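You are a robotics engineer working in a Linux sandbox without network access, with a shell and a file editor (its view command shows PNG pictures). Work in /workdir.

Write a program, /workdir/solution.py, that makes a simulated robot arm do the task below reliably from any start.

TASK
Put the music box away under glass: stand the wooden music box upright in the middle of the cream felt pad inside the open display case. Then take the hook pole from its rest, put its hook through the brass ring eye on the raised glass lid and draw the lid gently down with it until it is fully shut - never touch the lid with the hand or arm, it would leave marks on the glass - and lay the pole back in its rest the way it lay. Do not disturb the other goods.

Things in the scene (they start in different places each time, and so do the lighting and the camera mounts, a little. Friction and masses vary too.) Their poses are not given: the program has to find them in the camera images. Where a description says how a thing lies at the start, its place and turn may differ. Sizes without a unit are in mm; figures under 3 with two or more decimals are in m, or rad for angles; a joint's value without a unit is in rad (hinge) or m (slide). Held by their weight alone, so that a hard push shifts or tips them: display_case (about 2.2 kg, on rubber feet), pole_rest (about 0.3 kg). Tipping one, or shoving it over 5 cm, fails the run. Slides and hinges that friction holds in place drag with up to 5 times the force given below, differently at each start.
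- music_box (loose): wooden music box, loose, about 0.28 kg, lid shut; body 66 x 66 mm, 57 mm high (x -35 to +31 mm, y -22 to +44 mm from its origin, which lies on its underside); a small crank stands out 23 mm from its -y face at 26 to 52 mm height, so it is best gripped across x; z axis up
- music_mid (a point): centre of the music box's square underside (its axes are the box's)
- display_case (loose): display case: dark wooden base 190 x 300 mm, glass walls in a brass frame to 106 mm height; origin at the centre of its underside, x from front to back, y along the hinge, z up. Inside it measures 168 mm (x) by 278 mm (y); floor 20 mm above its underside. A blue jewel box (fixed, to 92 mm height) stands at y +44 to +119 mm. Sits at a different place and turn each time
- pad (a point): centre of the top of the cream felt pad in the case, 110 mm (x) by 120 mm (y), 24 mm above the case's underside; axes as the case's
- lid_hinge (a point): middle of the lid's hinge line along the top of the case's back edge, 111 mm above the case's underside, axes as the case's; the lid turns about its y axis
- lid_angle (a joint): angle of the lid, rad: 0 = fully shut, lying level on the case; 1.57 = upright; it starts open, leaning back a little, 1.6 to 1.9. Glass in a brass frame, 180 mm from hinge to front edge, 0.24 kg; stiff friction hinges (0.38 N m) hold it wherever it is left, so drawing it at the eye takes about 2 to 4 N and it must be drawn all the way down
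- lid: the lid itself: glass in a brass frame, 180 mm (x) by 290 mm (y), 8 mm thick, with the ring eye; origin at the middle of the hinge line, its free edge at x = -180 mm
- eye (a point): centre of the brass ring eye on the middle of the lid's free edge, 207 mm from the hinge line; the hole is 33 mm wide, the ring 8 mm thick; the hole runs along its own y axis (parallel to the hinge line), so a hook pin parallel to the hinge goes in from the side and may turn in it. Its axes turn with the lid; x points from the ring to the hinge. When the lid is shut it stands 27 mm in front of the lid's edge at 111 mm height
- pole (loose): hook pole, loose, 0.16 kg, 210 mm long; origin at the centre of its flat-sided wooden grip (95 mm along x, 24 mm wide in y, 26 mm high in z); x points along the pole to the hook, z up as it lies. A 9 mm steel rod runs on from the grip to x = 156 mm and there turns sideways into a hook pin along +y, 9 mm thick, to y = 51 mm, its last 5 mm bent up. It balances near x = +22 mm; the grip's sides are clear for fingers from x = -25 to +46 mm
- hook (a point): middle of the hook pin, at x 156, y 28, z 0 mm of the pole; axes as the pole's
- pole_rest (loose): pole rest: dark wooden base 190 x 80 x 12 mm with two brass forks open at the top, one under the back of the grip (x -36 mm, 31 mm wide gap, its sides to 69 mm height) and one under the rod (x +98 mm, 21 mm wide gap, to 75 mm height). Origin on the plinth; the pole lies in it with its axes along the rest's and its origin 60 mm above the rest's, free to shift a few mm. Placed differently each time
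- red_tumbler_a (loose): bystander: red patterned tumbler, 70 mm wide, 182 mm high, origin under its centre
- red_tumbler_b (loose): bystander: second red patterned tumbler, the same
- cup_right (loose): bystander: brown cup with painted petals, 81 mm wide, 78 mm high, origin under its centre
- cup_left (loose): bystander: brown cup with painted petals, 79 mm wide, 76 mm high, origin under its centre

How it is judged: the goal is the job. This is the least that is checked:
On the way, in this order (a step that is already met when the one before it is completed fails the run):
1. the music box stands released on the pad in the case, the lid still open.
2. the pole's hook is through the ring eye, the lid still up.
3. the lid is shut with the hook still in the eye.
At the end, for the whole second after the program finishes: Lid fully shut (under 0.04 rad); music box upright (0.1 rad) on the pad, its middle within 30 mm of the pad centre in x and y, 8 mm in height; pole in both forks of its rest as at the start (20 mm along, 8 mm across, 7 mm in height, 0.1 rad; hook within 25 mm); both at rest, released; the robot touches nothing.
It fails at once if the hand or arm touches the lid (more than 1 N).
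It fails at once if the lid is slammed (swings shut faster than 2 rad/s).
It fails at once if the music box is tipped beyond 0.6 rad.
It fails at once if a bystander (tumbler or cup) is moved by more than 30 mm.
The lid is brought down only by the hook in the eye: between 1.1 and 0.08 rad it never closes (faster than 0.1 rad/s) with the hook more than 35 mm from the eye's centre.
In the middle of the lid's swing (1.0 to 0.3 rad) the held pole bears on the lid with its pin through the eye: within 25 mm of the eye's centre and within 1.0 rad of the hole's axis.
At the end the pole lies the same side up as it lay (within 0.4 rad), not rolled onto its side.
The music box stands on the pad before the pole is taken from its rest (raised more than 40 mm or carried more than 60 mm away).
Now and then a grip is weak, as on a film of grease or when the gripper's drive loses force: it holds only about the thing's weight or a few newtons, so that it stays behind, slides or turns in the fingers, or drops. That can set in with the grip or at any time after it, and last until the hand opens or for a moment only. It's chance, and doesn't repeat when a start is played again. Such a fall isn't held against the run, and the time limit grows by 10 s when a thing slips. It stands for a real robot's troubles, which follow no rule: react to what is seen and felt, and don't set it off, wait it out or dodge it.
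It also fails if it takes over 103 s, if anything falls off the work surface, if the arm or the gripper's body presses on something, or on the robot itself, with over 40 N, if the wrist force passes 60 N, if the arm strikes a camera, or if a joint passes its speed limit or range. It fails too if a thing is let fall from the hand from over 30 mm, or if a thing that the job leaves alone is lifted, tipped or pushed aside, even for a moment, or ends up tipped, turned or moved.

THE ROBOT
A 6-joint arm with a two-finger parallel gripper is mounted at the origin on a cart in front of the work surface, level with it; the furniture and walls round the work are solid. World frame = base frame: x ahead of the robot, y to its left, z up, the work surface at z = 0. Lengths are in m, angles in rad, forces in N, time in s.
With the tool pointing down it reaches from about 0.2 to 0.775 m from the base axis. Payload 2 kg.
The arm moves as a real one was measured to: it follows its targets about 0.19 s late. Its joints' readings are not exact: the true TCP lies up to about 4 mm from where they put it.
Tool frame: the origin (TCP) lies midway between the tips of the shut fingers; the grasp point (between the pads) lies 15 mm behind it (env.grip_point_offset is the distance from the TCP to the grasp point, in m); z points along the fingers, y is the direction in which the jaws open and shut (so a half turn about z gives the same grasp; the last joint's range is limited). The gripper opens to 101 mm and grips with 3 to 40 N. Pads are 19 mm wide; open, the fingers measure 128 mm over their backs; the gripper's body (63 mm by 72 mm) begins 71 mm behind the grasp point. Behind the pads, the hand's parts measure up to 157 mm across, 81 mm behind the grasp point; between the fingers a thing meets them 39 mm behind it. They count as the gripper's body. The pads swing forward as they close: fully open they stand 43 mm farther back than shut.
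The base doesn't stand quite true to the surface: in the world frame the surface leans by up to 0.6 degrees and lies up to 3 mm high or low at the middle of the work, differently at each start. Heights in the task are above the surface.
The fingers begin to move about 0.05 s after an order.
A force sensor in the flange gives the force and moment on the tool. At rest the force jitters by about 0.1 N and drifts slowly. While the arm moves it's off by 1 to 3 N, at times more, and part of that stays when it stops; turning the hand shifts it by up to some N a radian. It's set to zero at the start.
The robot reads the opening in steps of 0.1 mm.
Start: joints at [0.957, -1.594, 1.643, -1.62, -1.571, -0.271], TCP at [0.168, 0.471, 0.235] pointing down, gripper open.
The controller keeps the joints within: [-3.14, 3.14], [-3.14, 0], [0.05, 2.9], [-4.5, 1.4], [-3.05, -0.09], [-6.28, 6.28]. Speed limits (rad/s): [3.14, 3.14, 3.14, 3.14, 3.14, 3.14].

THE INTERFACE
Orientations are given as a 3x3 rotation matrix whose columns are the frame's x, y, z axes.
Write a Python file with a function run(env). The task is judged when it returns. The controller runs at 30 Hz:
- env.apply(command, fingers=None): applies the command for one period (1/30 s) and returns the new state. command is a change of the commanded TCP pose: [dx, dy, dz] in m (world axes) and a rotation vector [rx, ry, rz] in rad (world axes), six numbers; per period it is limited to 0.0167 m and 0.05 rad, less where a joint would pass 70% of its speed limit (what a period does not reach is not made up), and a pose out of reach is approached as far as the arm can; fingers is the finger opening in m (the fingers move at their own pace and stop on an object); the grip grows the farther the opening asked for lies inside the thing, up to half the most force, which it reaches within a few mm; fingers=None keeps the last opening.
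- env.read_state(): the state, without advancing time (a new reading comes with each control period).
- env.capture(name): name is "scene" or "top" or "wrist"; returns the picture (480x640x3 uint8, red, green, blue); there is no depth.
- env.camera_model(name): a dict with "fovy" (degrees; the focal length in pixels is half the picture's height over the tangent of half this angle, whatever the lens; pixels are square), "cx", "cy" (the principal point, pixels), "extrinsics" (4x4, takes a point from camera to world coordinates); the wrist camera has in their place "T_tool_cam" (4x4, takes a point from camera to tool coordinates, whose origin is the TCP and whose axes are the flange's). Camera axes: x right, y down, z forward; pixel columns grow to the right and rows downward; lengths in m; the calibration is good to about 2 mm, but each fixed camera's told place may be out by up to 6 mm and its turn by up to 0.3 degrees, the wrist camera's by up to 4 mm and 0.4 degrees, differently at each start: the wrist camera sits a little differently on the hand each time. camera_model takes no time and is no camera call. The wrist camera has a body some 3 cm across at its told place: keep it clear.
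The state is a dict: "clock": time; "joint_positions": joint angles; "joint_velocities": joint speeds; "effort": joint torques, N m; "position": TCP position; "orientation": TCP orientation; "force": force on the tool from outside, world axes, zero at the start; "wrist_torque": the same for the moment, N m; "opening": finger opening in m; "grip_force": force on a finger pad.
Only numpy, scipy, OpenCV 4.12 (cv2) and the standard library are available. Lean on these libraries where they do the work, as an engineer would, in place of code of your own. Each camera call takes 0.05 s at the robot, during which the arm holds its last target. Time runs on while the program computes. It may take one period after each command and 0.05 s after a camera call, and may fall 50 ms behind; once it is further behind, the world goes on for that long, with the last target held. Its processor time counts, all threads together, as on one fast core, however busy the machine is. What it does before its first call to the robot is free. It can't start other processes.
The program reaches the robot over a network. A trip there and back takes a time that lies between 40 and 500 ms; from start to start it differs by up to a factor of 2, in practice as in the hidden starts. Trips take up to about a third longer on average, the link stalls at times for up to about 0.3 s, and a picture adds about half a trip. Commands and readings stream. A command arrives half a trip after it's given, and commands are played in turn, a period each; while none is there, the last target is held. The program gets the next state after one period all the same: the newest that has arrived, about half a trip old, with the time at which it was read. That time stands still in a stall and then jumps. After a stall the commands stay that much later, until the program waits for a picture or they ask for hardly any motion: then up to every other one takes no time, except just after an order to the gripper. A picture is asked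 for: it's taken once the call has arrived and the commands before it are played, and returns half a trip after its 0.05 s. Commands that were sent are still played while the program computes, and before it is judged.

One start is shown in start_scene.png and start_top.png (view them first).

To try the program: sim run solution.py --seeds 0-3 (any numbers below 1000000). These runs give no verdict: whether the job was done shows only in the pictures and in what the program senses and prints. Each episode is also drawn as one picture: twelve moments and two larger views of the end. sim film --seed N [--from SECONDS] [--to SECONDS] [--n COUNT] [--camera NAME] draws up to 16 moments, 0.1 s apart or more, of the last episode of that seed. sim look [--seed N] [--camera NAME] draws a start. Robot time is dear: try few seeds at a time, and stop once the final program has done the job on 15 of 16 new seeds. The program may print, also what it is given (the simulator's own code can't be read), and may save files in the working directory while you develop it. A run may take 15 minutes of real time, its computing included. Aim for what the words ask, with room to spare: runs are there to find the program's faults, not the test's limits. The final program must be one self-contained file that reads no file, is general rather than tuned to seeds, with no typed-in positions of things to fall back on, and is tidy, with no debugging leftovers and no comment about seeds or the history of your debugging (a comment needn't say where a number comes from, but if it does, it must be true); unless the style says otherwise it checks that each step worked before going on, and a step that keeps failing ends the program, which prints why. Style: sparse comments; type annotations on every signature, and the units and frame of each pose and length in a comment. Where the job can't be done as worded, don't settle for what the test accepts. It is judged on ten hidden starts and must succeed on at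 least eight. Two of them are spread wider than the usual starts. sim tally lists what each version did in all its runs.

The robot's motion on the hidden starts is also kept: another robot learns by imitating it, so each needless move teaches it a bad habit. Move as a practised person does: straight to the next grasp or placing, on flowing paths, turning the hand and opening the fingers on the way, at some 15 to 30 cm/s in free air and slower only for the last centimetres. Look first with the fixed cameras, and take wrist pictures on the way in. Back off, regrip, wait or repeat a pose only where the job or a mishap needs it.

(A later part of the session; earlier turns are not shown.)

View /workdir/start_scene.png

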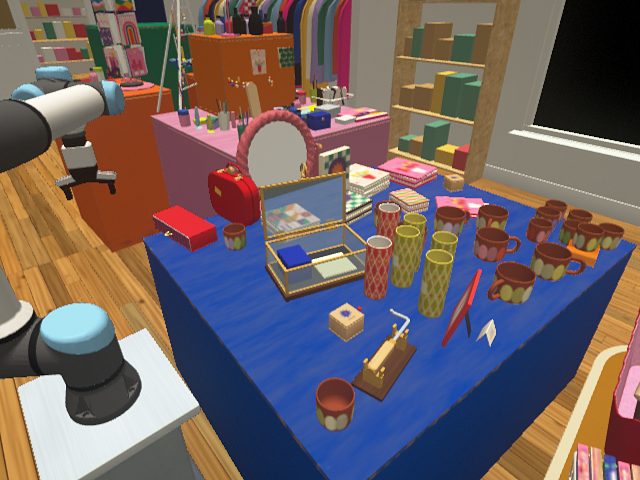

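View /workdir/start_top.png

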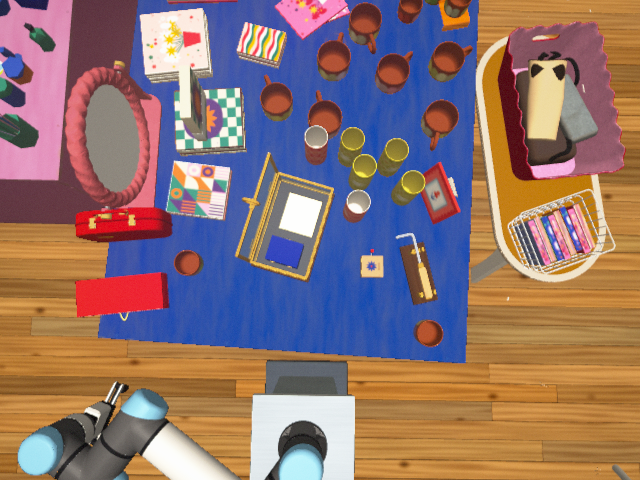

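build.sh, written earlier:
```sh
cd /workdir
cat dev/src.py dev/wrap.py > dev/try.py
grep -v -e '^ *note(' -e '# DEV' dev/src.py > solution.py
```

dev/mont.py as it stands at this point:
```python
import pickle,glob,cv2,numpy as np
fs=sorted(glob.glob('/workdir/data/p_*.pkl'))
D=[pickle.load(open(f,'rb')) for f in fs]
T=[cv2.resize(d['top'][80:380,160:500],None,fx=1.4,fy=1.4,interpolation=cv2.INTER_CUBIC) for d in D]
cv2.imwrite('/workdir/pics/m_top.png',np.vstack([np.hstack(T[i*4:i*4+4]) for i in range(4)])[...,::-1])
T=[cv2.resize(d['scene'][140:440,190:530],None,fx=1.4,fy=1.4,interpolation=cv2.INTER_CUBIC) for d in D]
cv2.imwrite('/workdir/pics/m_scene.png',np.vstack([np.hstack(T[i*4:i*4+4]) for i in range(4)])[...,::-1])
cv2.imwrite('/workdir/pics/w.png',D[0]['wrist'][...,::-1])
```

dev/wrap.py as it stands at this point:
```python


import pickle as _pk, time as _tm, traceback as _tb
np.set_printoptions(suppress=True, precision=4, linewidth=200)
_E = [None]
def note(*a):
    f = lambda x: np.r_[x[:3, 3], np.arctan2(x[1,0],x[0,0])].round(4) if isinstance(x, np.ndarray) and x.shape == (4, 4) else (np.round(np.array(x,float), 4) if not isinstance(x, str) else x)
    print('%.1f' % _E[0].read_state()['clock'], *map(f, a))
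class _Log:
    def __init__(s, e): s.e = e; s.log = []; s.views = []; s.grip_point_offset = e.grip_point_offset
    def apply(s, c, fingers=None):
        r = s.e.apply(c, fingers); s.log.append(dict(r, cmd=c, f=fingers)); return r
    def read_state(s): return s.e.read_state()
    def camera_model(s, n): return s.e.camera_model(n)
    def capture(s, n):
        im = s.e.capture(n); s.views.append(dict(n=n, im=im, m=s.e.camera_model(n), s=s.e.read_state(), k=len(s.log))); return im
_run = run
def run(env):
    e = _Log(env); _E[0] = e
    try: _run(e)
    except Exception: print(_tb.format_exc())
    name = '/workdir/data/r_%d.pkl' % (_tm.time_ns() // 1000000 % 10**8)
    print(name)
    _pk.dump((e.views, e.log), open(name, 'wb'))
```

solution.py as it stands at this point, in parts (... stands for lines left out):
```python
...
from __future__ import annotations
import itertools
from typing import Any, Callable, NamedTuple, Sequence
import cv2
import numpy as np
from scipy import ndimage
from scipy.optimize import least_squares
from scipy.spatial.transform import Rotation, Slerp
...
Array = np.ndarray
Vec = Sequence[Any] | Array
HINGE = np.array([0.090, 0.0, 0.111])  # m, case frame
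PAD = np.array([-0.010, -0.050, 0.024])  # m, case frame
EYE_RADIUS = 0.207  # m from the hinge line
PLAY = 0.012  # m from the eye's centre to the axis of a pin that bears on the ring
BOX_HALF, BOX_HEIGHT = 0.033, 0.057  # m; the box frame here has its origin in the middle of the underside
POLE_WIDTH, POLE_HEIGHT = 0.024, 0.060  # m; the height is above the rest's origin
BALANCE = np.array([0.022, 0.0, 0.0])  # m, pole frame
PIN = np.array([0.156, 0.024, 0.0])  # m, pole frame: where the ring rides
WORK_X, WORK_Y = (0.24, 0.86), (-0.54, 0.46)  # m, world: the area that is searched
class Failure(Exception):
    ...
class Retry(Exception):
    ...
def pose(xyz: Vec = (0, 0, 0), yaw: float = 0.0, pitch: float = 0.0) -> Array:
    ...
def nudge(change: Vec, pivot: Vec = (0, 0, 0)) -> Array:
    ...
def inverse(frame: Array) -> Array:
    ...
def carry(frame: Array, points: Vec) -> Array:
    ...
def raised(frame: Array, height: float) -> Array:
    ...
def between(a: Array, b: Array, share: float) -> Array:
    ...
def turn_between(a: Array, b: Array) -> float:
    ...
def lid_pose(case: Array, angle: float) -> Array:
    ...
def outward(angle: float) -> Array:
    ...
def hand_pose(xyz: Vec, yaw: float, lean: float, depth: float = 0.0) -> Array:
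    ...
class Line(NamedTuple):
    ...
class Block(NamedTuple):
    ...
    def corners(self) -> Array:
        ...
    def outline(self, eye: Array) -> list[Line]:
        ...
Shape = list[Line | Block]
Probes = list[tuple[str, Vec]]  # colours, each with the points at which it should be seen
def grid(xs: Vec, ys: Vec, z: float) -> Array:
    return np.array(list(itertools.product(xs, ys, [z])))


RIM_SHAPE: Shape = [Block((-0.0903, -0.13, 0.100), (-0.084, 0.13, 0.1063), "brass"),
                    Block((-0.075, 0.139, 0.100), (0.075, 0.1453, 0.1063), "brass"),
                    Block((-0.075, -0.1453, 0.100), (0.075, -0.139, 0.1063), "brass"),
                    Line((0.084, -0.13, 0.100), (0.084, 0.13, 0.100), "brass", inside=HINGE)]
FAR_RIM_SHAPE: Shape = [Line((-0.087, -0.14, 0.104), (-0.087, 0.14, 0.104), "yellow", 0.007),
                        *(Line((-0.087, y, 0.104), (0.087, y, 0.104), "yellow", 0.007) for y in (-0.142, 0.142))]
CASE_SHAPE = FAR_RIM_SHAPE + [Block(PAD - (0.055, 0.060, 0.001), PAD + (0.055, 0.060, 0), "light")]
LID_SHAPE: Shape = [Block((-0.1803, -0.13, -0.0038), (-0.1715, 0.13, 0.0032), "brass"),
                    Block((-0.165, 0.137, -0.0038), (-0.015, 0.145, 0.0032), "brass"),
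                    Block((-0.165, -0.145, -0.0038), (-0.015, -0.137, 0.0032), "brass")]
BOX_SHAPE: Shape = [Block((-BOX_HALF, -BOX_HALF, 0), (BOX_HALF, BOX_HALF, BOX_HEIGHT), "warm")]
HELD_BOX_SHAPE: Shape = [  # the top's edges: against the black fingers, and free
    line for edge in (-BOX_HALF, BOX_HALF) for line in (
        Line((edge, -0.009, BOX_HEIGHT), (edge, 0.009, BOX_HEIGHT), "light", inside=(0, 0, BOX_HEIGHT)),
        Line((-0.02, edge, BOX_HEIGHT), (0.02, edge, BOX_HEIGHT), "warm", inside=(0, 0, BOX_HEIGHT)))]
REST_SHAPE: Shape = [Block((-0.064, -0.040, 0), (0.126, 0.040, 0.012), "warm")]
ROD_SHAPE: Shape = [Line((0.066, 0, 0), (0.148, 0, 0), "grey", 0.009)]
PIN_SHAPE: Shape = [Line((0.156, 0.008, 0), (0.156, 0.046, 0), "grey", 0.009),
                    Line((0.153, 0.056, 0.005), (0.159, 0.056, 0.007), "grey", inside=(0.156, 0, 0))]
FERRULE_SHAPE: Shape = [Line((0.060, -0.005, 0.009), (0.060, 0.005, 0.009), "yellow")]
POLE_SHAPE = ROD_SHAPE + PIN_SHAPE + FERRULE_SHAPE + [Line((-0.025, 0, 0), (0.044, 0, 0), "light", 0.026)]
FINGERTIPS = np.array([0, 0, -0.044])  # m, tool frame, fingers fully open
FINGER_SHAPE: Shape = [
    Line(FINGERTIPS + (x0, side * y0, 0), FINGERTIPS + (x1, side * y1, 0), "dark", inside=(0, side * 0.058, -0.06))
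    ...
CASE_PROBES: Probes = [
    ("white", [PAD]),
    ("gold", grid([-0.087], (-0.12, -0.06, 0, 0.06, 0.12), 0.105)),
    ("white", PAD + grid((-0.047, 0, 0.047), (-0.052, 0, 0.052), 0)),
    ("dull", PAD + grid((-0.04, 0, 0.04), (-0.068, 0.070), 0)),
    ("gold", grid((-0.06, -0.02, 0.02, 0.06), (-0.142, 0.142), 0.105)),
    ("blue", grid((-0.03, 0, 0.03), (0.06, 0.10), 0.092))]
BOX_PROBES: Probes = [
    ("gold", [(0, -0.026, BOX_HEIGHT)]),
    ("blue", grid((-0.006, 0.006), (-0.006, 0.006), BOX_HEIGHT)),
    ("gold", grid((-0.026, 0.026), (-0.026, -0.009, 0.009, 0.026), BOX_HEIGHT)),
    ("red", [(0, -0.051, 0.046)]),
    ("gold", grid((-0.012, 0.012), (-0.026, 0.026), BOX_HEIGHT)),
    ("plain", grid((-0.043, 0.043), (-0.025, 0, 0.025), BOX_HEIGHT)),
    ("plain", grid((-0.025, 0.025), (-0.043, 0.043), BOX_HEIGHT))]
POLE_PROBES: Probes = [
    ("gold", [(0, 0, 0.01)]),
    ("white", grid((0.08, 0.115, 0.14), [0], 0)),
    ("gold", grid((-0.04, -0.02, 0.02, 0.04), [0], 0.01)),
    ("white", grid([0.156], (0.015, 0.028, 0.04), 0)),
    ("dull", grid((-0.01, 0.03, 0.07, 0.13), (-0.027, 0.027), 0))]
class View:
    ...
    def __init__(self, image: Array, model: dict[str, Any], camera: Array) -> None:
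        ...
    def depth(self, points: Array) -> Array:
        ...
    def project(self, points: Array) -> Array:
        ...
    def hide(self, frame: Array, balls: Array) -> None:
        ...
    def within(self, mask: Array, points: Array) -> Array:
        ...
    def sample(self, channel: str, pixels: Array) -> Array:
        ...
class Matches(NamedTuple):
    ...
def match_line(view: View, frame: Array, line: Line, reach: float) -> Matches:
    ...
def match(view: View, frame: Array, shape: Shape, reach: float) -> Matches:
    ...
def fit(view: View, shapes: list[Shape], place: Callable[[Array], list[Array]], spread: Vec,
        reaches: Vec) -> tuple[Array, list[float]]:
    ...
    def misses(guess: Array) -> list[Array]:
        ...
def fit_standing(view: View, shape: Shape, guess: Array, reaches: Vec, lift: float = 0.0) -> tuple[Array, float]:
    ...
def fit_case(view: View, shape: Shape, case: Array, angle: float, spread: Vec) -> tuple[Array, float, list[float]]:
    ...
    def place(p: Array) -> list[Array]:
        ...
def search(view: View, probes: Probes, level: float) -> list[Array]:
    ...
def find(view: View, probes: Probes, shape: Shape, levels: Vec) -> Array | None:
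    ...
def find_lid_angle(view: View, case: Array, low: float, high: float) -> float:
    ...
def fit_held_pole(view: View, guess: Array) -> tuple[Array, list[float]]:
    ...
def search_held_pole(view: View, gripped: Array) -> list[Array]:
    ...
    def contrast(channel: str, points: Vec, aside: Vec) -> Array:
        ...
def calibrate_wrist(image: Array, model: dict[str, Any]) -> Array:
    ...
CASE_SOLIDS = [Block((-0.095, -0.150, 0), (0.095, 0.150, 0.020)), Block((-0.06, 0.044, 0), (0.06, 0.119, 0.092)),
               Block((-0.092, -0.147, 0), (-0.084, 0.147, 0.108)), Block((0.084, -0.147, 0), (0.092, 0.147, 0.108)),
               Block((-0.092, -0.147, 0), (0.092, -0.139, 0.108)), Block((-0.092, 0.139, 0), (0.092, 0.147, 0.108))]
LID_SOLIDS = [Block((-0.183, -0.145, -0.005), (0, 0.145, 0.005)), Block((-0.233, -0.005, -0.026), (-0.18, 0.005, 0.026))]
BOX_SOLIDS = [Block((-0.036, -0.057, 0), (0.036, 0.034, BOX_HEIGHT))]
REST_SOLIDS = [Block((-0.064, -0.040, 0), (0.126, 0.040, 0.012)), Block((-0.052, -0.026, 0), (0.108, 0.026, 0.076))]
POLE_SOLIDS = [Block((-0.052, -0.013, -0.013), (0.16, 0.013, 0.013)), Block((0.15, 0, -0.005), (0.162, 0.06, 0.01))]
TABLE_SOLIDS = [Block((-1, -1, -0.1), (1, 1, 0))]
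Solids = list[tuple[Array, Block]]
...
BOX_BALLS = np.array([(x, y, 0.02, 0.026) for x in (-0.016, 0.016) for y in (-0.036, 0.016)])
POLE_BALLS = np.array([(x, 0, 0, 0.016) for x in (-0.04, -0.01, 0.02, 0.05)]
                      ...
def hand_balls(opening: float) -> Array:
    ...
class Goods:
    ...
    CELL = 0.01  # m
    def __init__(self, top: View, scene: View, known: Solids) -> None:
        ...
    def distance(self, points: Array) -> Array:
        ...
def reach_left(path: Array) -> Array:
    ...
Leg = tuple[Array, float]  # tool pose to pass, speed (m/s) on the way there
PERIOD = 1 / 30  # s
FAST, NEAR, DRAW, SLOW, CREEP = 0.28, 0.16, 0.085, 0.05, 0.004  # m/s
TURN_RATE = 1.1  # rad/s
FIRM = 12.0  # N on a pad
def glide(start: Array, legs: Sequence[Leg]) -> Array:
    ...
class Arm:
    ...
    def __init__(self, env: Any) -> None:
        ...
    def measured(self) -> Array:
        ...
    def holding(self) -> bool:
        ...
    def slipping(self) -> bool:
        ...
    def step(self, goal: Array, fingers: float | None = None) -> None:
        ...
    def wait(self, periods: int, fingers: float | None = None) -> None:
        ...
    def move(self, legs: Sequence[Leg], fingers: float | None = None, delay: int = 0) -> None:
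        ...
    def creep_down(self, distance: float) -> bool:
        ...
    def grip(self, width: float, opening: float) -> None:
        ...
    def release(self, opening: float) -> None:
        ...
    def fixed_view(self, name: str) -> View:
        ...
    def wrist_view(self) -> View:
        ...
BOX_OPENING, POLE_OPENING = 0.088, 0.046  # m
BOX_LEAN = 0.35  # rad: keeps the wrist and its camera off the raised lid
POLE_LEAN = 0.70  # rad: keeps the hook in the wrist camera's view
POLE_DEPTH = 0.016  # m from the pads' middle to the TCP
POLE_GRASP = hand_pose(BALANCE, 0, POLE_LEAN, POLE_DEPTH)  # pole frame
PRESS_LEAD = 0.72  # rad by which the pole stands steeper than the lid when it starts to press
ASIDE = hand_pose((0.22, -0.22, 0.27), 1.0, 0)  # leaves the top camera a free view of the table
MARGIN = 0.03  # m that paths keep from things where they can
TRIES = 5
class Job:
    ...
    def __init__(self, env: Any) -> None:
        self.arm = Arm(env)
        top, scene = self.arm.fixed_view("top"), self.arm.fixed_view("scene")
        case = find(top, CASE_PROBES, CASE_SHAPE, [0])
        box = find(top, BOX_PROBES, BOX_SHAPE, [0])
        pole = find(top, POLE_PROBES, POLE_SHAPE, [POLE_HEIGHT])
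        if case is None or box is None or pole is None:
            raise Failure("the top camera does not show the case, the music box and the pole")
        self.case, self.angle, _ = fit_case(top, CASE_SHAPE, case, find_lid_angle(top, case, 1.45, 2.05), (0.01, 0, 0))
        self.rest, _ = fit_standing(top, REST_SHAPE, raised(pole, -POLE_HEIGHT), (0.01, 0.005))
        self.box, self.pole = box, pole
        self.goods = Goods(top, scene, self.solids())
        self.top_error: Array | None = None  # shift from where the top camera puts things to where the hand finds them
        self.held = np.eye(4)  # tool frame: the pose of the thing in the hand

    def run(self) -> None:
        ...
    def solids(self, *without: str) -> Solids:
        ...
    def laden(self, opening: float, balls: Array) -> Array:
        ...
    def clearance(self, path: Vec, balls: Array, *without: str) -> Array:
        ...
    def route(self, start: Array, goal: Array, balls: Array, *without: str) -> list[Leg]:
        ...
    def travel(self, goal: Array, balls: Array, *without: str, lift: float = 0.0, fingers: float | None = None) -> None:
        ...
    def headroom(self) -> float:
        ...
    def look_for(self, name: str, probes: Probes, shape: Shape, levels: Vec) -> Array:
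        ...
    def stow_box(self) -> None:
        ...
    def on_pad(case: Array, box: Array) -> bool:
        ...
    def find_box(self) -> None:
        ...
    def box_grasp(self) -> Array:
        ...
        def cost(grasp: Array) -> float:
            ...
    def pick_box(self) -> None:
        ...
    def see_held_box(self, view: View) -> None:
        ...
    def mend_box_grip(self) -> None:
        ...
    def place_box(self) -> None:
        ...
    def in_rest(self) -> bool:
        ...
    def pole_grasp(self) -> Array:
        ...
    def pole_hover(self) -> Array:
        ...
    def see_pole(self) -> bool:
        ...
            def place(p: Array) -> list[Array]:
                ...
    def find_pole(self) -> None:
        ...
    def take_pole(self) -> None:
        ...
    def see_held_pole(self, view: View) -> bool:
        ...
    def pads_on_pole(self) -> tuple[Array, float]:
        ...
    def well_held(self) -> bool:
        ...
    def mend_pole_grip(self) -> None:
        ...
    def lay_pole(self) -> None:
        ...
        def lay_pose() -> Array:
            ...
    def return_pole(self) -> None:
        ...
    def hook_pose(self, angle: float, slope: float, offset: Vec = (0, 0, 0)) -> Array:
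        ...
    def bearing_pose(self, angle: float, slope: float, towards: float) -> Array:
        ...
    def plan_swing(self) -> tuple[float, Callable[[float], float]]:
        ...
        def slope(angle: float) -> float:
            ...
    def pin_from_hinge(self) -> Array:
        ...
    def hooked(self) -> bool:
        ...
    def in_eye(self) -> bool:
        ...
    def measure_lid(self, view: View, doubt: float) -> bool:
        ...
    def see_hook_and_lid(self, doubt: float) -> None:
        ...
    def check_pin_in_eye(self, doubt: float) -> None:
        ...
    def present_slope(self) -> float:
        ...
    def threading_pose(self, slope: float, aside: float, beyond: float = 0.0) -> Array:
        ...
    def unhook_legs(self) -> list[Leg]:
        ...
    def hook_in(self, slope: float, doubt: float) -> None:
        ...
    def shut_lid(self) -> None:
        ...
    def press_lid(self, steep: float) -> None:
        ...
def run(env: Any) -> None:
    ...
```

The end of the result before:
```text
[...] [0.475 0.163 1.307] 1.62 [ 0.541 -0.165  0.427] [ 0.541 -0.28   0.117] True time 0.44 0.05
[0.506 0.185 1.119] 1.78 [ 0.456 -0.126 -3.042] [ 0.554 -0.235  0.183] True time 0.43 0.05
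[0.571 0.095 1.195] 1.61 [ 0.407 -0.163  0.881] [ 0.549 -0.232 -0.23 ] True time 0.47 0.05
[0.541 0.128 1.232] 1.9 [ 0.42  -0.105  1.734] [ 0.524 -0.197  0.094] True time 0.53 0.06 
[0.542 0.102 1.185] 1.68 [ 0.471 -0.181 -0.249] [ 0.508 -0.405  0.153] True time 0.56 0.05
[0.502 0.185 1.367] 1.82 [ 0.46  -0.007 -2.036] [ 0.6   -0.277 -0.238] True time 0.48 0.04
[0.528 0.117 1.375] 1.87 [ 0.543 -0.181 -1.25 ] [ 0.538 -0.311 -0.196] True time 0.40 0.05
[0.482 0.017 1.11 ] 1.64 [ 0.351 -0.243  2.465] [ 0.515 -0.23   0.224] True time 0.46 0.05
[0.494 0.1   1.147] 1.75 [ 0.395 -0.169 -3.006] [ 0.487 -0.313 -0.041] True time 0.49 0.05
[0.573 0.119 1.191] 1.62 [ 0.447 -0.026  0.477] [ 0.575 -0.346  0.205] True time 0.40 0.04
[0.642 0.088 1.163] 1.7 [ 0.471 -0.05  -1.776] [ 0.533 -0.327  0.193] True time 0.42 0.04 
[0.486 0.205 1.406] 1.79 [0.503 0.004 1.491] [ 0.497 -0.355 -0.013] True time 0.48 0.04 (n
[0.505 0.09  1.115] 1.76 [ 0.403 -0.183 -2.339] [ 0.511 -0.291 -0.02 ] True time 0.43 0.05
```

```bash
cd /workdir; sed -i 's/line for edge in (-BOX_HALF, BOX_HALF) for line in/line for edge in (-0.0327, 0.0327) for line in/' dev/src.py; sh dev/build.sh; cat > dev/kin.py <<'E'
import numpy as np,importlib,pickle,glob,sys
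S=importlib.import_module('try');S.note=lambda*a:0
from scipy.spatial.transform import Rotation as Rot
np.set_printoptions(suppress=True,precision=2,linewidth=200)
D=[pickle.load(open(f,'rb')) for f in sorted(glob.glob('/workdir/data/p_*.pkl'))]
def ik(T):
    z=T[:3,2];w=T[:3,3]-.333*z;q1=np.arctan2(w[1],w[0])-np.arcsin(min(.134/np.hypot(*w[:2]),1))
    n=np.array([-np.sin(q1),np.cos(q1),0]);f=np.array([np.cos(q1),np.sin(q1),0]);q5=-np.arccos(z@n);a=np.cross(z,n);a/=np.linalg.norm(a)
    e=w-.1*a-.134*n-[0,0,.163];r,h=e@f,e[2];d=np.hypot(r,h)
    q3=np.arccos(np.clip((d*d-.425**2-.392**2)/(2*.425*.392),-1,1));q2=-np.arctan2(h,r)-np.arctan2(.392*np.sin(q3),.425+.392*np.cos(q3))
    q4=-np.arctan2(a[2],a@f)-np.pi/2-q2-q3
    q6=np.arctan2(T[:3,1]@a,T[:3,0]@a)
    return np.array([q1,q2,q3,q4,q5,q6]),d,r,h+.163
class Env:
    def __init__(s,d): s.d=d;s.s=dict(d['s']);s.path=[];s.job=None
    def read_state(s): return s.s
    def capture(s,n): return s.d[n]
    def camera_model(s,n): return s.d[n+'_m']
    def apply(s,c,f=None):
        assert np.linalg.norm(c[:3])<.0167 and np.linalg.norm(c[3:])<.05,c
        t=s.s=dict(s.s);t['position']=t['position']+c[:3];t['orientation']=Rot.from_rotvec(c[3:]).as_matrix()@t['orientation'];t['clock']+=1/30
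        if f is not None:
            g=abs(f-.052)<1e-6 or abs(f-.01)<1e-6;t['opening']=f+.014*g;t['grip_force']=20*g
        T=S.pose(t['position']);T[:3,:3]=t['orientation'];s.path.append(T)
        j=s.job;b=S.hand_balls(t['opening'])
        if t['grip_force']: b=j.laden(t['opening'],S.BOX_BALLS if t['opening']>.05 else S.POLE_BALLS)
        s.g.append((j.goods.distance(S.carry(T,b[:,:3]))-b[:,3]).min())
        return t
rng=np.random.default_rng(0);real=S.fit;J=S.Job
for k in range(int(sys.argv[1])):
    S.fit=real;e=Env(D[k%16]);e.g=[];j=J(e);e.job=j
    if k>=16:
        while 1:
            j.case=S.pose((rng.uniform(.42,.69),rng.uniform(-.02,.24),0),rng.uniform(.9,1.6));j.box=S.pose((rng.uniform(.31,.58),rng.uniform(-.3,.05),0),rng.uniform(-3,3));j.rest=S.pose((rng.uniform(.44,.63),rng.uniform(-.43,-.15),0),rng.uniform(-.4,.4));j.angle=rng.uniform(1.6,1.9)
            if S.carry(S.inverse(j.case),j.box[:3,3])[0]<-.18 and abs(S.carry(S.inverse(j.rest),j.box[:3,3])[1])>.11 and np.linalg.norm((j.rest-j.case)[:3,3])>.3:break
        j.pole=S.raised(j.rest,.06);j.goods.field[:]=1
    S.fit=lambda v,sh,pl,sp,re:(np.zeros(len(sp)),[1]*len(sh));j.arm.creep_down=lambda d:True
    b0=j.box[:2,3].copy()
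    j.run();o=[ik(T) for T in e.path];q=np.unwrap(np.array([x[0] for x in o]),axis=0);d=np.array([x[1:] for x in o])
    bad=q[:,1].max()>-.1 or q[:,1].min()<-3 or q[:,2].max()>2.8 or q[:,3].min()<-4.3 or q[:,3].max()>1.2 or q[:,4].max()>-.3 or q[:,4].min()<-2.9 or (abs(np.diff(q,axis=0))*30).max()>2 or d[:,0].max()>.805
    if bad or k<16: print(k,j.case[:2,3],b0,j.rest[:2,3],'lo',q.min(0)[1:5],'hi',q.max(0)[1:5],'v',(abs(np.diff(q,axis=0))*30).max().round(2),'span',d[:,0].min().round(2),d[:,0].max().round(3),'r,h',d[:,1:].min(0),'goods %.3f'%min(e.g),'T %.0f'%(len(q)/30),'BAD'*int(bad))
E
python3 dev/kin.py 100
```

```text
0 [0.55 0.17] [ 0.48 -0.02] [ 0.5  -0.19] lo [-1.94  0.74 -3.02 -2.37] hi [-1.03  2.45 -0.8  -0.58] v 1.12 span 0.28 0.761 r,h [0.24 0.26] goods 0.483 T 27 
1 [0.5  0.14] [ 0.38 -0.18] [ 0.56 -0.32] lo [-2.34  0.78 -2.88 -2.26] hi [-1.07  2.51 -0.62 -0.54] v 1.3 span 0.25 0.756 r,h [0.1  0.26] goods 0.408 T 29 
2 [0.63 0.1 ] [ 0.48 -0.03] [ 0.57 -0.31] lo [-2.01  0.68 -3.01 -2.19] hi [-0.98  2.4  -0.89 -0.5 ] v 1.16 span 0.3 0.77 r,h [0.2  0.25] goods 0.435 T 28 
3 [0.48 0.16] [ 0.54 -0.17] [ 0.54 -0.28] lo [-2.06  0.96 -2.83 -2.32] hi [-1.12  2.2  -0.76 -0.58] v 1.36 span 0.37 0.726 r,h [0.19 0.27] goods 0.412 T 28 
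4 [0.51 0.19] [ 0.46 -0.13] [ 0.55 -0.24] lo [-2.02  0.78 -2.84 -2.2 ] hi [-1.07  2.22 -0.67 -0.51] v 1.3 span 0.36 0.756 r,h [0.2  0.27] goods 0.444 T 28 
5 [0.57 0.1 ] [ 0.41 -0.16] [ 0.55 -0.23] lo [-2.03  0.63 -3.19 -2.33] hi [-0.97  2.33 -0.69 -0.54] v 1.66 span 0.32 0.776 r,h [0.2  0.24] goods 0.430 T 28 
6 [0.54 0.13] [ 0.42 -0.11] [ 0.52 -0.2 ] lo [-2.19  0.73 -2.97 -2.33] hi [-1.03  2.5  -0.7  -0.57] v 1.26 span 0.26 0.763 r,h [0.14 0.26] goods 0.440 T 28 
7 [0.54 0.1 ] [ 0.47 -0.18] [ 0.51 -0.4 ] lo [-2.06  0.75 -2.56 -2.32] hi [-1.04  2.16 -0.71 -0.56] v 1.24 span 0.39 0.76 r,h [0.19 0.28] goods 0.315 T 29 
8 [0.5  0.18] [ 0.46 -0.01] [ 0.6  -0.28] lo [-1.85  0.85 -3.13 -2.33] hi [-1.1   2.17 -0.75 -0.59] v 1.6 span 0.38 0.745 r,h [0.27 0.24] goods 0.481 T 29 
9 [0.53 0.12] [ 0.54 -0.18] [ 0.54 -0.31] lo [-2.02  0.95 -3.08 -2.38] hi [-1.16  2.24 -0.89 -0.63] v 1.1 span 0.36 0.727 r,h [0.2  0.25] goods 0.438 T 29 
10 [0.48 0.02] [ 0.35 -0.24] [ 0.52 -0.23] lo [-2.34  1.1  -2.76 -2.36] hi [-1.28  2.3  -0.87 -0.63] v 1.4 span 0.33 0.697 r,h [0.1  0.27] goods 0.330 T 27 
11 [0.49 0.1 ] [ 0.4  -0.17] [ 0.49 -0.31] lo [-2.13  0.93 -2.89 -2.31] hi [-1.16  2.3  -0.74 -0.58] v 1.35 span 0.33 0.731 r,h [0.17 0.26] goods 0.391 T 28 
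12 [0.57 0.12] [ 0.45 -0.03] [ 0.57 -0.35] lo [-1.93  0.7  -2.65 -2.28] hi [-1.01  2.08 -0.76 -0.53] v 1.52 span 0.41 0.768 r,h [0.24 0.27] goods 0.378 T 27 
13 [0.64 0.09] [ 0.47 -0.05] [ 0.53 -0.33] lo [-2.04  0.65 -2.75 -2.2 ] hi [-0.96  2.44 -0.92 -0.52] v 1.1 span 0.28 0.774 r,h [0.19 0.28] goods 0.370 T 28 
14 [0.49 0.21] [0.5 0. ] [ 0.5  -0.35] lo [-1.94  0.87 -2.82 -2.33] hi [-1.12  2.36 -0.76 -0.59] v 1.17 span 0.31 0.74 r,h [0.23 0.27] goods 0.362 T 29 
15 [0.5  0.09] [ 0.4  -0.18] [ 0.51 -0.29] lo [-2.05  0.89 -2.93 -2.31] hi [-1.14  2.29 -0.72 -0.57] v 1.62 span 0.34 0.738 r,h [0.2  0.26] goods 0.387 T 28
```

```bash
cd /workdir; sed -i 's/Goods(top, scene, self.solids())/Goods(top, scene, self.solids("table"))/' dev/src.py; sh dev/build.sh; python3 dev/kin.py 200 | sed 's/lo.*span/span/'
```

```text
0 [0.55 0.17] [ 0.48 -0.02] [ 0.5  -0.19] span 0.28 0.761 r,h [0.24 0.26] goods 0.030 T 27 
1 [0.5  0.14] [ 0.38 -0.18] [ 0.56 -0.32] span 0.25 0.756 r,h [0.1  0.26] goods 0.035 T 29 
2 [0.63 0.1 ] [ 0.48 -0.03] [ 0.57 -0.31] span 0.3 0.77 r,h [0.2  0.25] goods 0.023 T 28 
3 [0.48 0.16] [ 0.54 -0.17] [ 0.54 -0.28] span 0.37 0.726 r,h [0.19 0.27] goods 0.015 T 28 
4 [0.51 0.19] [ 0.46 -0.13] [ 0.55 -0.24] span 0.36 0.756 r,h [0.2  0.27] goods 0.066 T 28 
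5 [0.57 0.1 ] [ 0.41 -0.16] [ 0.55 -0.23] span 0.32 0.776 r,h [0.2  0.24] goods 0.040 T 28 
6 [0.54 0.13] [ 0.42 -0.11] [ 0.52 -0.2 ] span 0.26 0.763 r,h [0.14 0.26] goods 0.038 T 28 
7 [0.54 0.1 ] [ 0.47 -0.18] [ 0.51 -0.4 ] span 0.39 0.76 r,h [0.19 0.28] goods 0.001 T 29 
8 [0.5  0.18] [ 0.46 -0.01] [ 0.6  -0.28] span 0.35 0.745 r,h [0.27 0.24] goods 0.014 T 28 
9 [0.53 0.12] [ 0.54 -0.18] [ 0.54 -0.31] span 0.36 0.727 r,h [0.2  0.25] goods 0.034 T 29 
10 [0.48 0.02] [ 0.35 -0.24] [ 0.52 -0.23] span 0.33 0.697 r,h [0.1  0.27] goods 0.024 T 27 
11 [0.49 0.1 ] [ 0.4  -0.17] [ 0.49 -0.31] span 0.33 0.731 r,h [0.17 0.26] goods 0.020 T 28 
12 [0.57 0.12] [ 0.45 -0.03] [ 0.57 -0.35] span 0.41 0.768 r,h [0.24 0.27] goods 0.028 T 27 
13 [0.64 0.09] [ 0.47 -0.05] [ 0.53 -0.33] span 0.28 0.774 r,h [0.19 0.28] goods 0.021 T 28 
14 [0.49 0.21] [0.5 0. ] [ 0.5  -0.35] span 0.31 0.74 r,h [0.23 0.27] goods 0.028 T 29 
15 [0.5  0.09] [ 0.4  -0.18] [ 0.51 -0.29] span 0.34 0.738 r,h [0.2  0.26] goods 0.014 T 28
```

```bash
cd /workdir; python3 - <<'E'
s=open('dev/wrap.py').read()
s=s.replace("        r = s.e.apply(c, fingers);","        fingers = s.inject(fingers)\n        r = s.e.apply(c, fingers);")
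s=s.replace("    def read_state(s)","""    plan = None; t0 = None; want = None; done = False; on = False
    def inject(s, f):
        if f is not None: s.want = f
        if not s.plan or s.done: return f
        what, delay, depth, dur = s.plan
        st = s.e.read_state(); closed = s.want is not None and abs(s.want - (0.052 if what == 'box' else 0.010)) < 1e-6
        if s.t0 is None and closed and st['grip_force'] > 12: s.t0 = st['clock']
        if s.t0 is None or st['clock'] < s.t0 + delay: return f
        if not closed or st['clock'] > s.t0 + delay + dur:
            s.done = True; print('inject over', st['clock'], st['grip_force'], st['opening']); return s.want
        if not s.on: s.on = True; print('inject', s.plan, st['clock'])
        return (0.0660 if what == 'box' else 0.0240) - depth
    def read_state(s)""")
s=s.replace("    try: _run(e)","""    import glob, os
    for p in sorted(glob.glob('/workdir/dev/q/*.todo')):
        try: os.rename(p, p + '_'); e.plan = eval(open(p + '_').read()); break
        except OSError: pass
    try: _run(e)""")
open('dev/wrap.py','w').write(s)
E
sh dev/build.sh; mkdir -p dev/q; cat > dev/inj.sh <<'E'
cd /workdir; seeds=$1; shift; i=0; rm -f dev/q/*
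for p in "$@"; do echo "$p" > dev/q/$i.todo; i=$((i+1)); done
sim run dev/try.py --seeds $seeds | grep -v -e ' route ' -e boxroom -e calib
E
sh dev/inj.sh 11-14 "('box',1.0,-0.002,0.3)" "('pole',0.9,-0.002,0.3)" "('pole',6.3,0.0002,99)" "('pole',11.0,0.0002,0.4)"
```

```text
seed 11: ran (35.52 s, 0.8 s of it while the program computed)
  peaks (forces smoothed over 0.04 s; joint_speed as a share of its limit): {'wrist_N': 11.26, 'joint_speed': 0.57}
  printed:
    4.4 box [ 0.362  -0.2447 -0.0039  2.48  ] [ 0.3513 -0.2435  0.      2.4646] 0.9062
    8.2 case [ 0.4914  0.0164 -0.0069  1.1299] [0.4922 0.0157 0.     1.1099] [1. 1.]
    8.2 heldbox [ 0.0002 -0.0015 -0.0004] 1.0
    12.1 on pad [ 0.0001 -0.0016  0.      1.5818] 1.0
    12.5 rest [ 0.0018  0.0016 -0.0059  0.0097  0.0018  0.0004  0.003 ] [0.5789 1.    ]
    14.0 swing 0.85 0.15
    16.7 held [ 0.0003 -0.0011  0.0003] 0.007 [0.75   0.9375 1.    ]
    16.7 lid 1.6397 1.6486 [ 0.4937  0.0161 -0.0074  1.1215] [ 0.4914  0.0164 -0.0069  1.1299] [1.     0.9773] [-0.0135 -0.0691 -0.0007]
    18.4 held [-0.      0.      0.0001] 0.0012 [0.75   0.8125 1.    ]
    18.4 lid 1.6486 1.6468 [ 0.4935  0.0152 -0.0056  1.1199] [ 0.4937  0.0161 -0.0074  1.1215] [0.8846 0.9681] [0.0036 0.0013 0.0023]
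    inject ('pole', 6.3, 0.0002, 99) 20.4083
    20.8 s, shut_lid: the grip gave way
    21.2 held [ 0.0003  0.     -0.0001] 0.0113 [0.875  0.8125 0.75  ]
    21.2 lid 0.8247 0.859 [ 0.4927  0.0167 -0.0075  1.1179] [ 0.4935  0.0152 -0.0056  1.1199] [1.     0.9778] [-0.0035 -0.0014 -0.0126]
    24.4 held [ 0.0002  0.0005 -0.0012] 0.0087 [1. 1. 1.]
    inject over 25.5333 3.2786982133984566 0.023956
    27.0 rest [-0.0028  0.0004  0.0008  0.001   0.0019 -0.0013  0.0017] [0.7368 1.    ]
    28.5 swing 0.85 0.15
    31.5 held [ 0.0005 -0.0004  0.0005] 0.0044 [0.8125 1.     1.    ]
    31.5 lid 0.859 0.859 [ 0.4927  0.0167 -0.0075  1.1179] [ 0.4927  0.0167 -0.0075  1.1179] [0. 0.] [-0.0156 -0.066   0.0004]
    31.5 lid 1.995 1.995 [ 0.4927  0.0167 -0.0075  1.1179] [ 0.4927  0.0167 -0.0075  1.1179] [0. 0.] [ 0.1129 -0.066  -0.2017]
    31.5 s, shut_lid: the lid is not to be seen
    31.9 held [-0.0001  0.0001  0.0002] 0.0011 [0.75 1.   1.  ]
    31.9 swing 0.85 0.15
    32.5 held [-0.0001  0.      0.0002] 0.0009 [0.75 1.   1.  ]
    32.5 lid 0.859 0.859 [ 0.4927  0.0167 -0.0075  1.1179] [ 0.4927  0.0167 -0.0075  1.1179] [0. 0.] [-0.0162 -0.065   0.0007]
    32.5 lid 1.965 1.965 [ 0.4927  0.0167 -0.0075  1.1179] [ 0.4927  0.0167 -0.0075  1.1179] [0. 0.] [ 0.1064 -0.065  -0.1992]
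    32.5 s, shut_lid: the lid is not to be seen
    32.7 held [-0.0001  0.      0.0002] 0.0009 [0.75 1.   1.  ]
    32.7 swing 0.85 0.15
    33.3 held [ 0.     -0.0001  0.    ] 0.0012 [0.75 1.   1.  ]
    33.3 lid 0.859 0.859 [ 0.4927  0.0167 -0.0075  1.1179] [ 0.4927  0.0167 -0.0075  1.1179] [0. 0.] [-0.0162 -0.0649  0.0006]
    33.3 lid 0.135 0.135 [ 0.4927  0.0167 -0.0075  1.1179] [ 0.4927  0.0167 -0.0075  1.1179] [0. 0.] [ 0.0402 -0.0649  0.1483]
    33.3 s, shut_lid: the lid is not to be seen
    33.5 held [ 0.0001 -0.0001 -0.0002] 0.002 [0.75 1.   1.  ]
    33.5 swing 0.85 0.15
    34.1 held [-0.  0. -0.] 0.0014 [0.75 1.   1.  ]
    34.1 lid 0.859 0.859 [ 0.4927  0.0167 -0.0075  1.1179] [ 0.4927  0.0167 -0.0075  1.1179] [0. 0.] [-0.0161 -0.0652  0.0006]
    34.1 lid 1.995 1.995 [ 0.4927  0.0167 -0.0075  1.1179] [ 0.4927  0.0167 -0.0075  1.1179] [0. 0.] [ 0.1125 -0.0652 -0.2021]
    34.1 s, shut_lid: the lid is not to be seen
    stopped: shut_lid failed 5 times
    /workdir/data/r_15704697.pkl
seed 12: ran (20.73 s, 0.74 s of it while the program computed)
  peaks (forces smoothed over 0.04 s; joint_speed as a share of its limit): {'wrist_N': 8.16, 'joint_speed': 0.3}
  printed:
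    4.2 box [ 0.4722 -0.0538 -0.0003 -1.7501] [ 0.4706 -0.0502  0.     -1.7751] 0.9062
    8.3 case [ 0.6427  0.0843 -0.0017  1.183 ] [0.6436 0.0844 0.     1.1628] [1. 1.]
    8.3 heldbox [ 0.     -0.0014 -0.0054] 1.0
    13.0 on pad [ 0.0005 -0.002   0.     -1.5588] 1.0
    13.5 rest [ 0.0053 -0.0002 -0.0001  0.0139  0.0014 -0.0005  0.0064] [0.7368 0.9574]
    15.1 swing 0.67 0.225
    inject ('pole', 0.9, -0.002, 0.3) 16.0417
    inject over 16.375 0.0 0.02597
    16.4 s, shut_lid: the grip gave way
    stopped: the pole has fallen and does not lie upright in plain view
    /workdir/data/r_15688568.pkl
seed 13: ran (43.09 s, 0.86 s of it while the program computed)
  peaks (forces smoothed over 0.04 s; joint_speed as a share of its limit): {'wrist_N': 13.02, 'joint_speed': 0.44}
  printed:
    3.8 box [ 0.4402 -0.0293 -0.0008  0.4942] [ 0.447  -0.0258  0.      0.4834] 0.9062
    inject ('box', 1.0, -0.002, 0.3) 6.2417
    6.5 s, stow_box: the grip gave way
    inject over 6.575 0.0 0.067946
    11.6 box [ 0.4866 -0.0139 -0.0015  0.1831] [ 0.4861 -0.0164  0.      0.1619] 0.9062
    15.2 case [ 0.5646  0.1167 -0.0023  1.2054] [0.5658 0.116  0.     1.1909] [1.     0.9474]
    15.2 heldbox [-0.0001 -0.0004  0.0008] 1.0
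    19.8 on pad [ 0.0002 -0.002   0.     -1.5672] 1.0
    20.2 rest [-0.0005  0.0007 -0.0035  0.0083  0.0075 -0.0007  0.0056] [0.7297 0.9574]
    21.8 swing 0.79 0.15
    24.9 held [ 0.0002 -0.0004 -0.0005] 0.0072 [0.6875 0.9375 1.    ]
    24.9 lid 1.6212 1.6282 [ 0.5676  0.1199 -0.0013  1.205 ] [ 0.5646  0.1167 -0.0023  1.2054] [0.9697 0.9778] [-0.0119 -0.0667 -0.0041]
    26.5 held [ 0.0001 -0.0001 -0.0001] 0.0029 [0.875 0.75  1.   ]
    26.5 lid 1.6282 1.6261 [ 0.5663  0.117  -0.0013  1.2009] [ 0.5676  0.1199 -0.0013  1.205 ] [0.8889 0.9468] [0.0022 0.0014 0.005 ]
    29.5 held [ 0.0001 -0.     -0.0002] 0.0015 [0.875 0.875 1.   ]
    29.5 lid 0.79 0.7925 [ 0.5657  0.1187 -0.0019  1.1983] [ 0.5663  0.117  -0.0013  1.2009] [0.9903 0.9667] [-0.0053 -0.0014 -0.0117]
    35.6 held [-0.0003  0.0002  0.0014] 0.0056 [1.     0.8125 1.    ]
    35.6 gap -0.0006
    39.0 held [ 0.0001  0.0001 -0.0012] 0.0192 [1.     0.9375 1.    ]
    41.7 rest [-0.0008  0.0003  0.0005  0.0015  0.     -0.0021  0.0104] [0.7368 0.9787]
    done: the music box is on the pad, the lid is shut and the pole lies in its rest
    /workdir/data/r_15713667.pkl
seed 14: ran (37.96 s, 0.77 s of it while the program computed)
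  peaks (forces smoothed over 0.04 s; joint_speed as a share of its limit): {'wrist_N': 12.2, 'joint_speed': 0.35}
  printed:
    4.0 box [ 0.5064 -0.0017 -0.0026  1.5124] [0.5029 0.0037 0.     1.4901] 0.9062
    8.0 case [ 0.4898  0.1994 -0.0036  1.4205] [0.4897 0.1998 0.     1.4061] [1.     0.7647]
    8.0 heldbox [0.     0.0011 0.0005] 1.0
    13.0 on pad [-0.0028  0.0011  0.      1.5758] 1.0
    13.4 rest [-0.0001  0.0012 -0.0014  0.0075  0.0027 -0.0007  0.006 ] [0.7368 0.9574]
    14.9 swing 0.85 0.15
    18.4 held [ 0.0002 -0.     -0.001 ] 0.0127 [1.     0.9375 1.    ]
    18.4 lid 1.7945 1.8096 [ 0.4916  0.2003 -0.0039  1.4136] [ 0.4898  0.1994 -0.0036  1.4205] [0.9583 0.8452] [-0.014  -0.0628 -0.0011]
    20.1 held [ 0.0001 -0.     -0.0001] 0.0018 [1.     0.8125 1.    ]
    20.1 lid 1.8096 1.8051 [ 0.4916  0.2005 -0.004   1.4119] [ 0.4916  0.2003 -0.0039  1.4136] [0.8947 0.9574] [0.002  0.0008 0.0019]
    23.3 held [ 0.0002 -0.     -0.0004] 0.002 [1.    0.875 1.   ]
    23.3 lid 0.85 0.8418 [ 0.4899  0.2006 -0.0043  1.4108] [ 0.4916  0.2005 -0.004   1.4119] [0.9901 0.6444] [-0.0047 -0.002  -0.0113]
    inject ('pole', 11.0, 0.0002, 0.4) 26.0583
    inject over 26.4583 4.25777904689312 0.023956
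    26.5 s, shut_lid: the grip gave way
    26.9 held [-0.0002 -0.0001  0.0008] 0.0098 [1.     0.8125 1.    ]
    26.9 lid 0.3378 0.3669 [ 0.4899  0.2006 -0.0043  1.4217] [ 0.4899  0.2006 -0.0043  1.4108] [0. 1.] [ 0.006   0.0023 -0.0117]
    26.9 swing 0.85 0.15
    30.2 held [-0.0002 -0.0001  0.0005] 0.0006 [1.     0.8125 1.    ]
    30.2 gap -0.0011
    33.9 held [-0.0002 -0.0002 -0.0004] 0.0089 [1.     0.9375 1.    ]
    36.6 rest [-0.0017  0.0003  0.0005  0.0004  0.0012 -0.001   0.0083] [0.7368 0.8723]
    done: the music box is on the pad, the lid is shut and the pole lies in its rest
    /workdir/data/r_15704431.pkl
seed 11 drawn, picture: /workdir/pics/film_35_11.png
seed 12 drawn, picture: /workdir/pics/film_35_12.png
seed 13 drawn, picture: /workdir/pics/film_35_13.png
seed 14 drawn, picture: /workdir/pics/film_35_14.png
4 run
```

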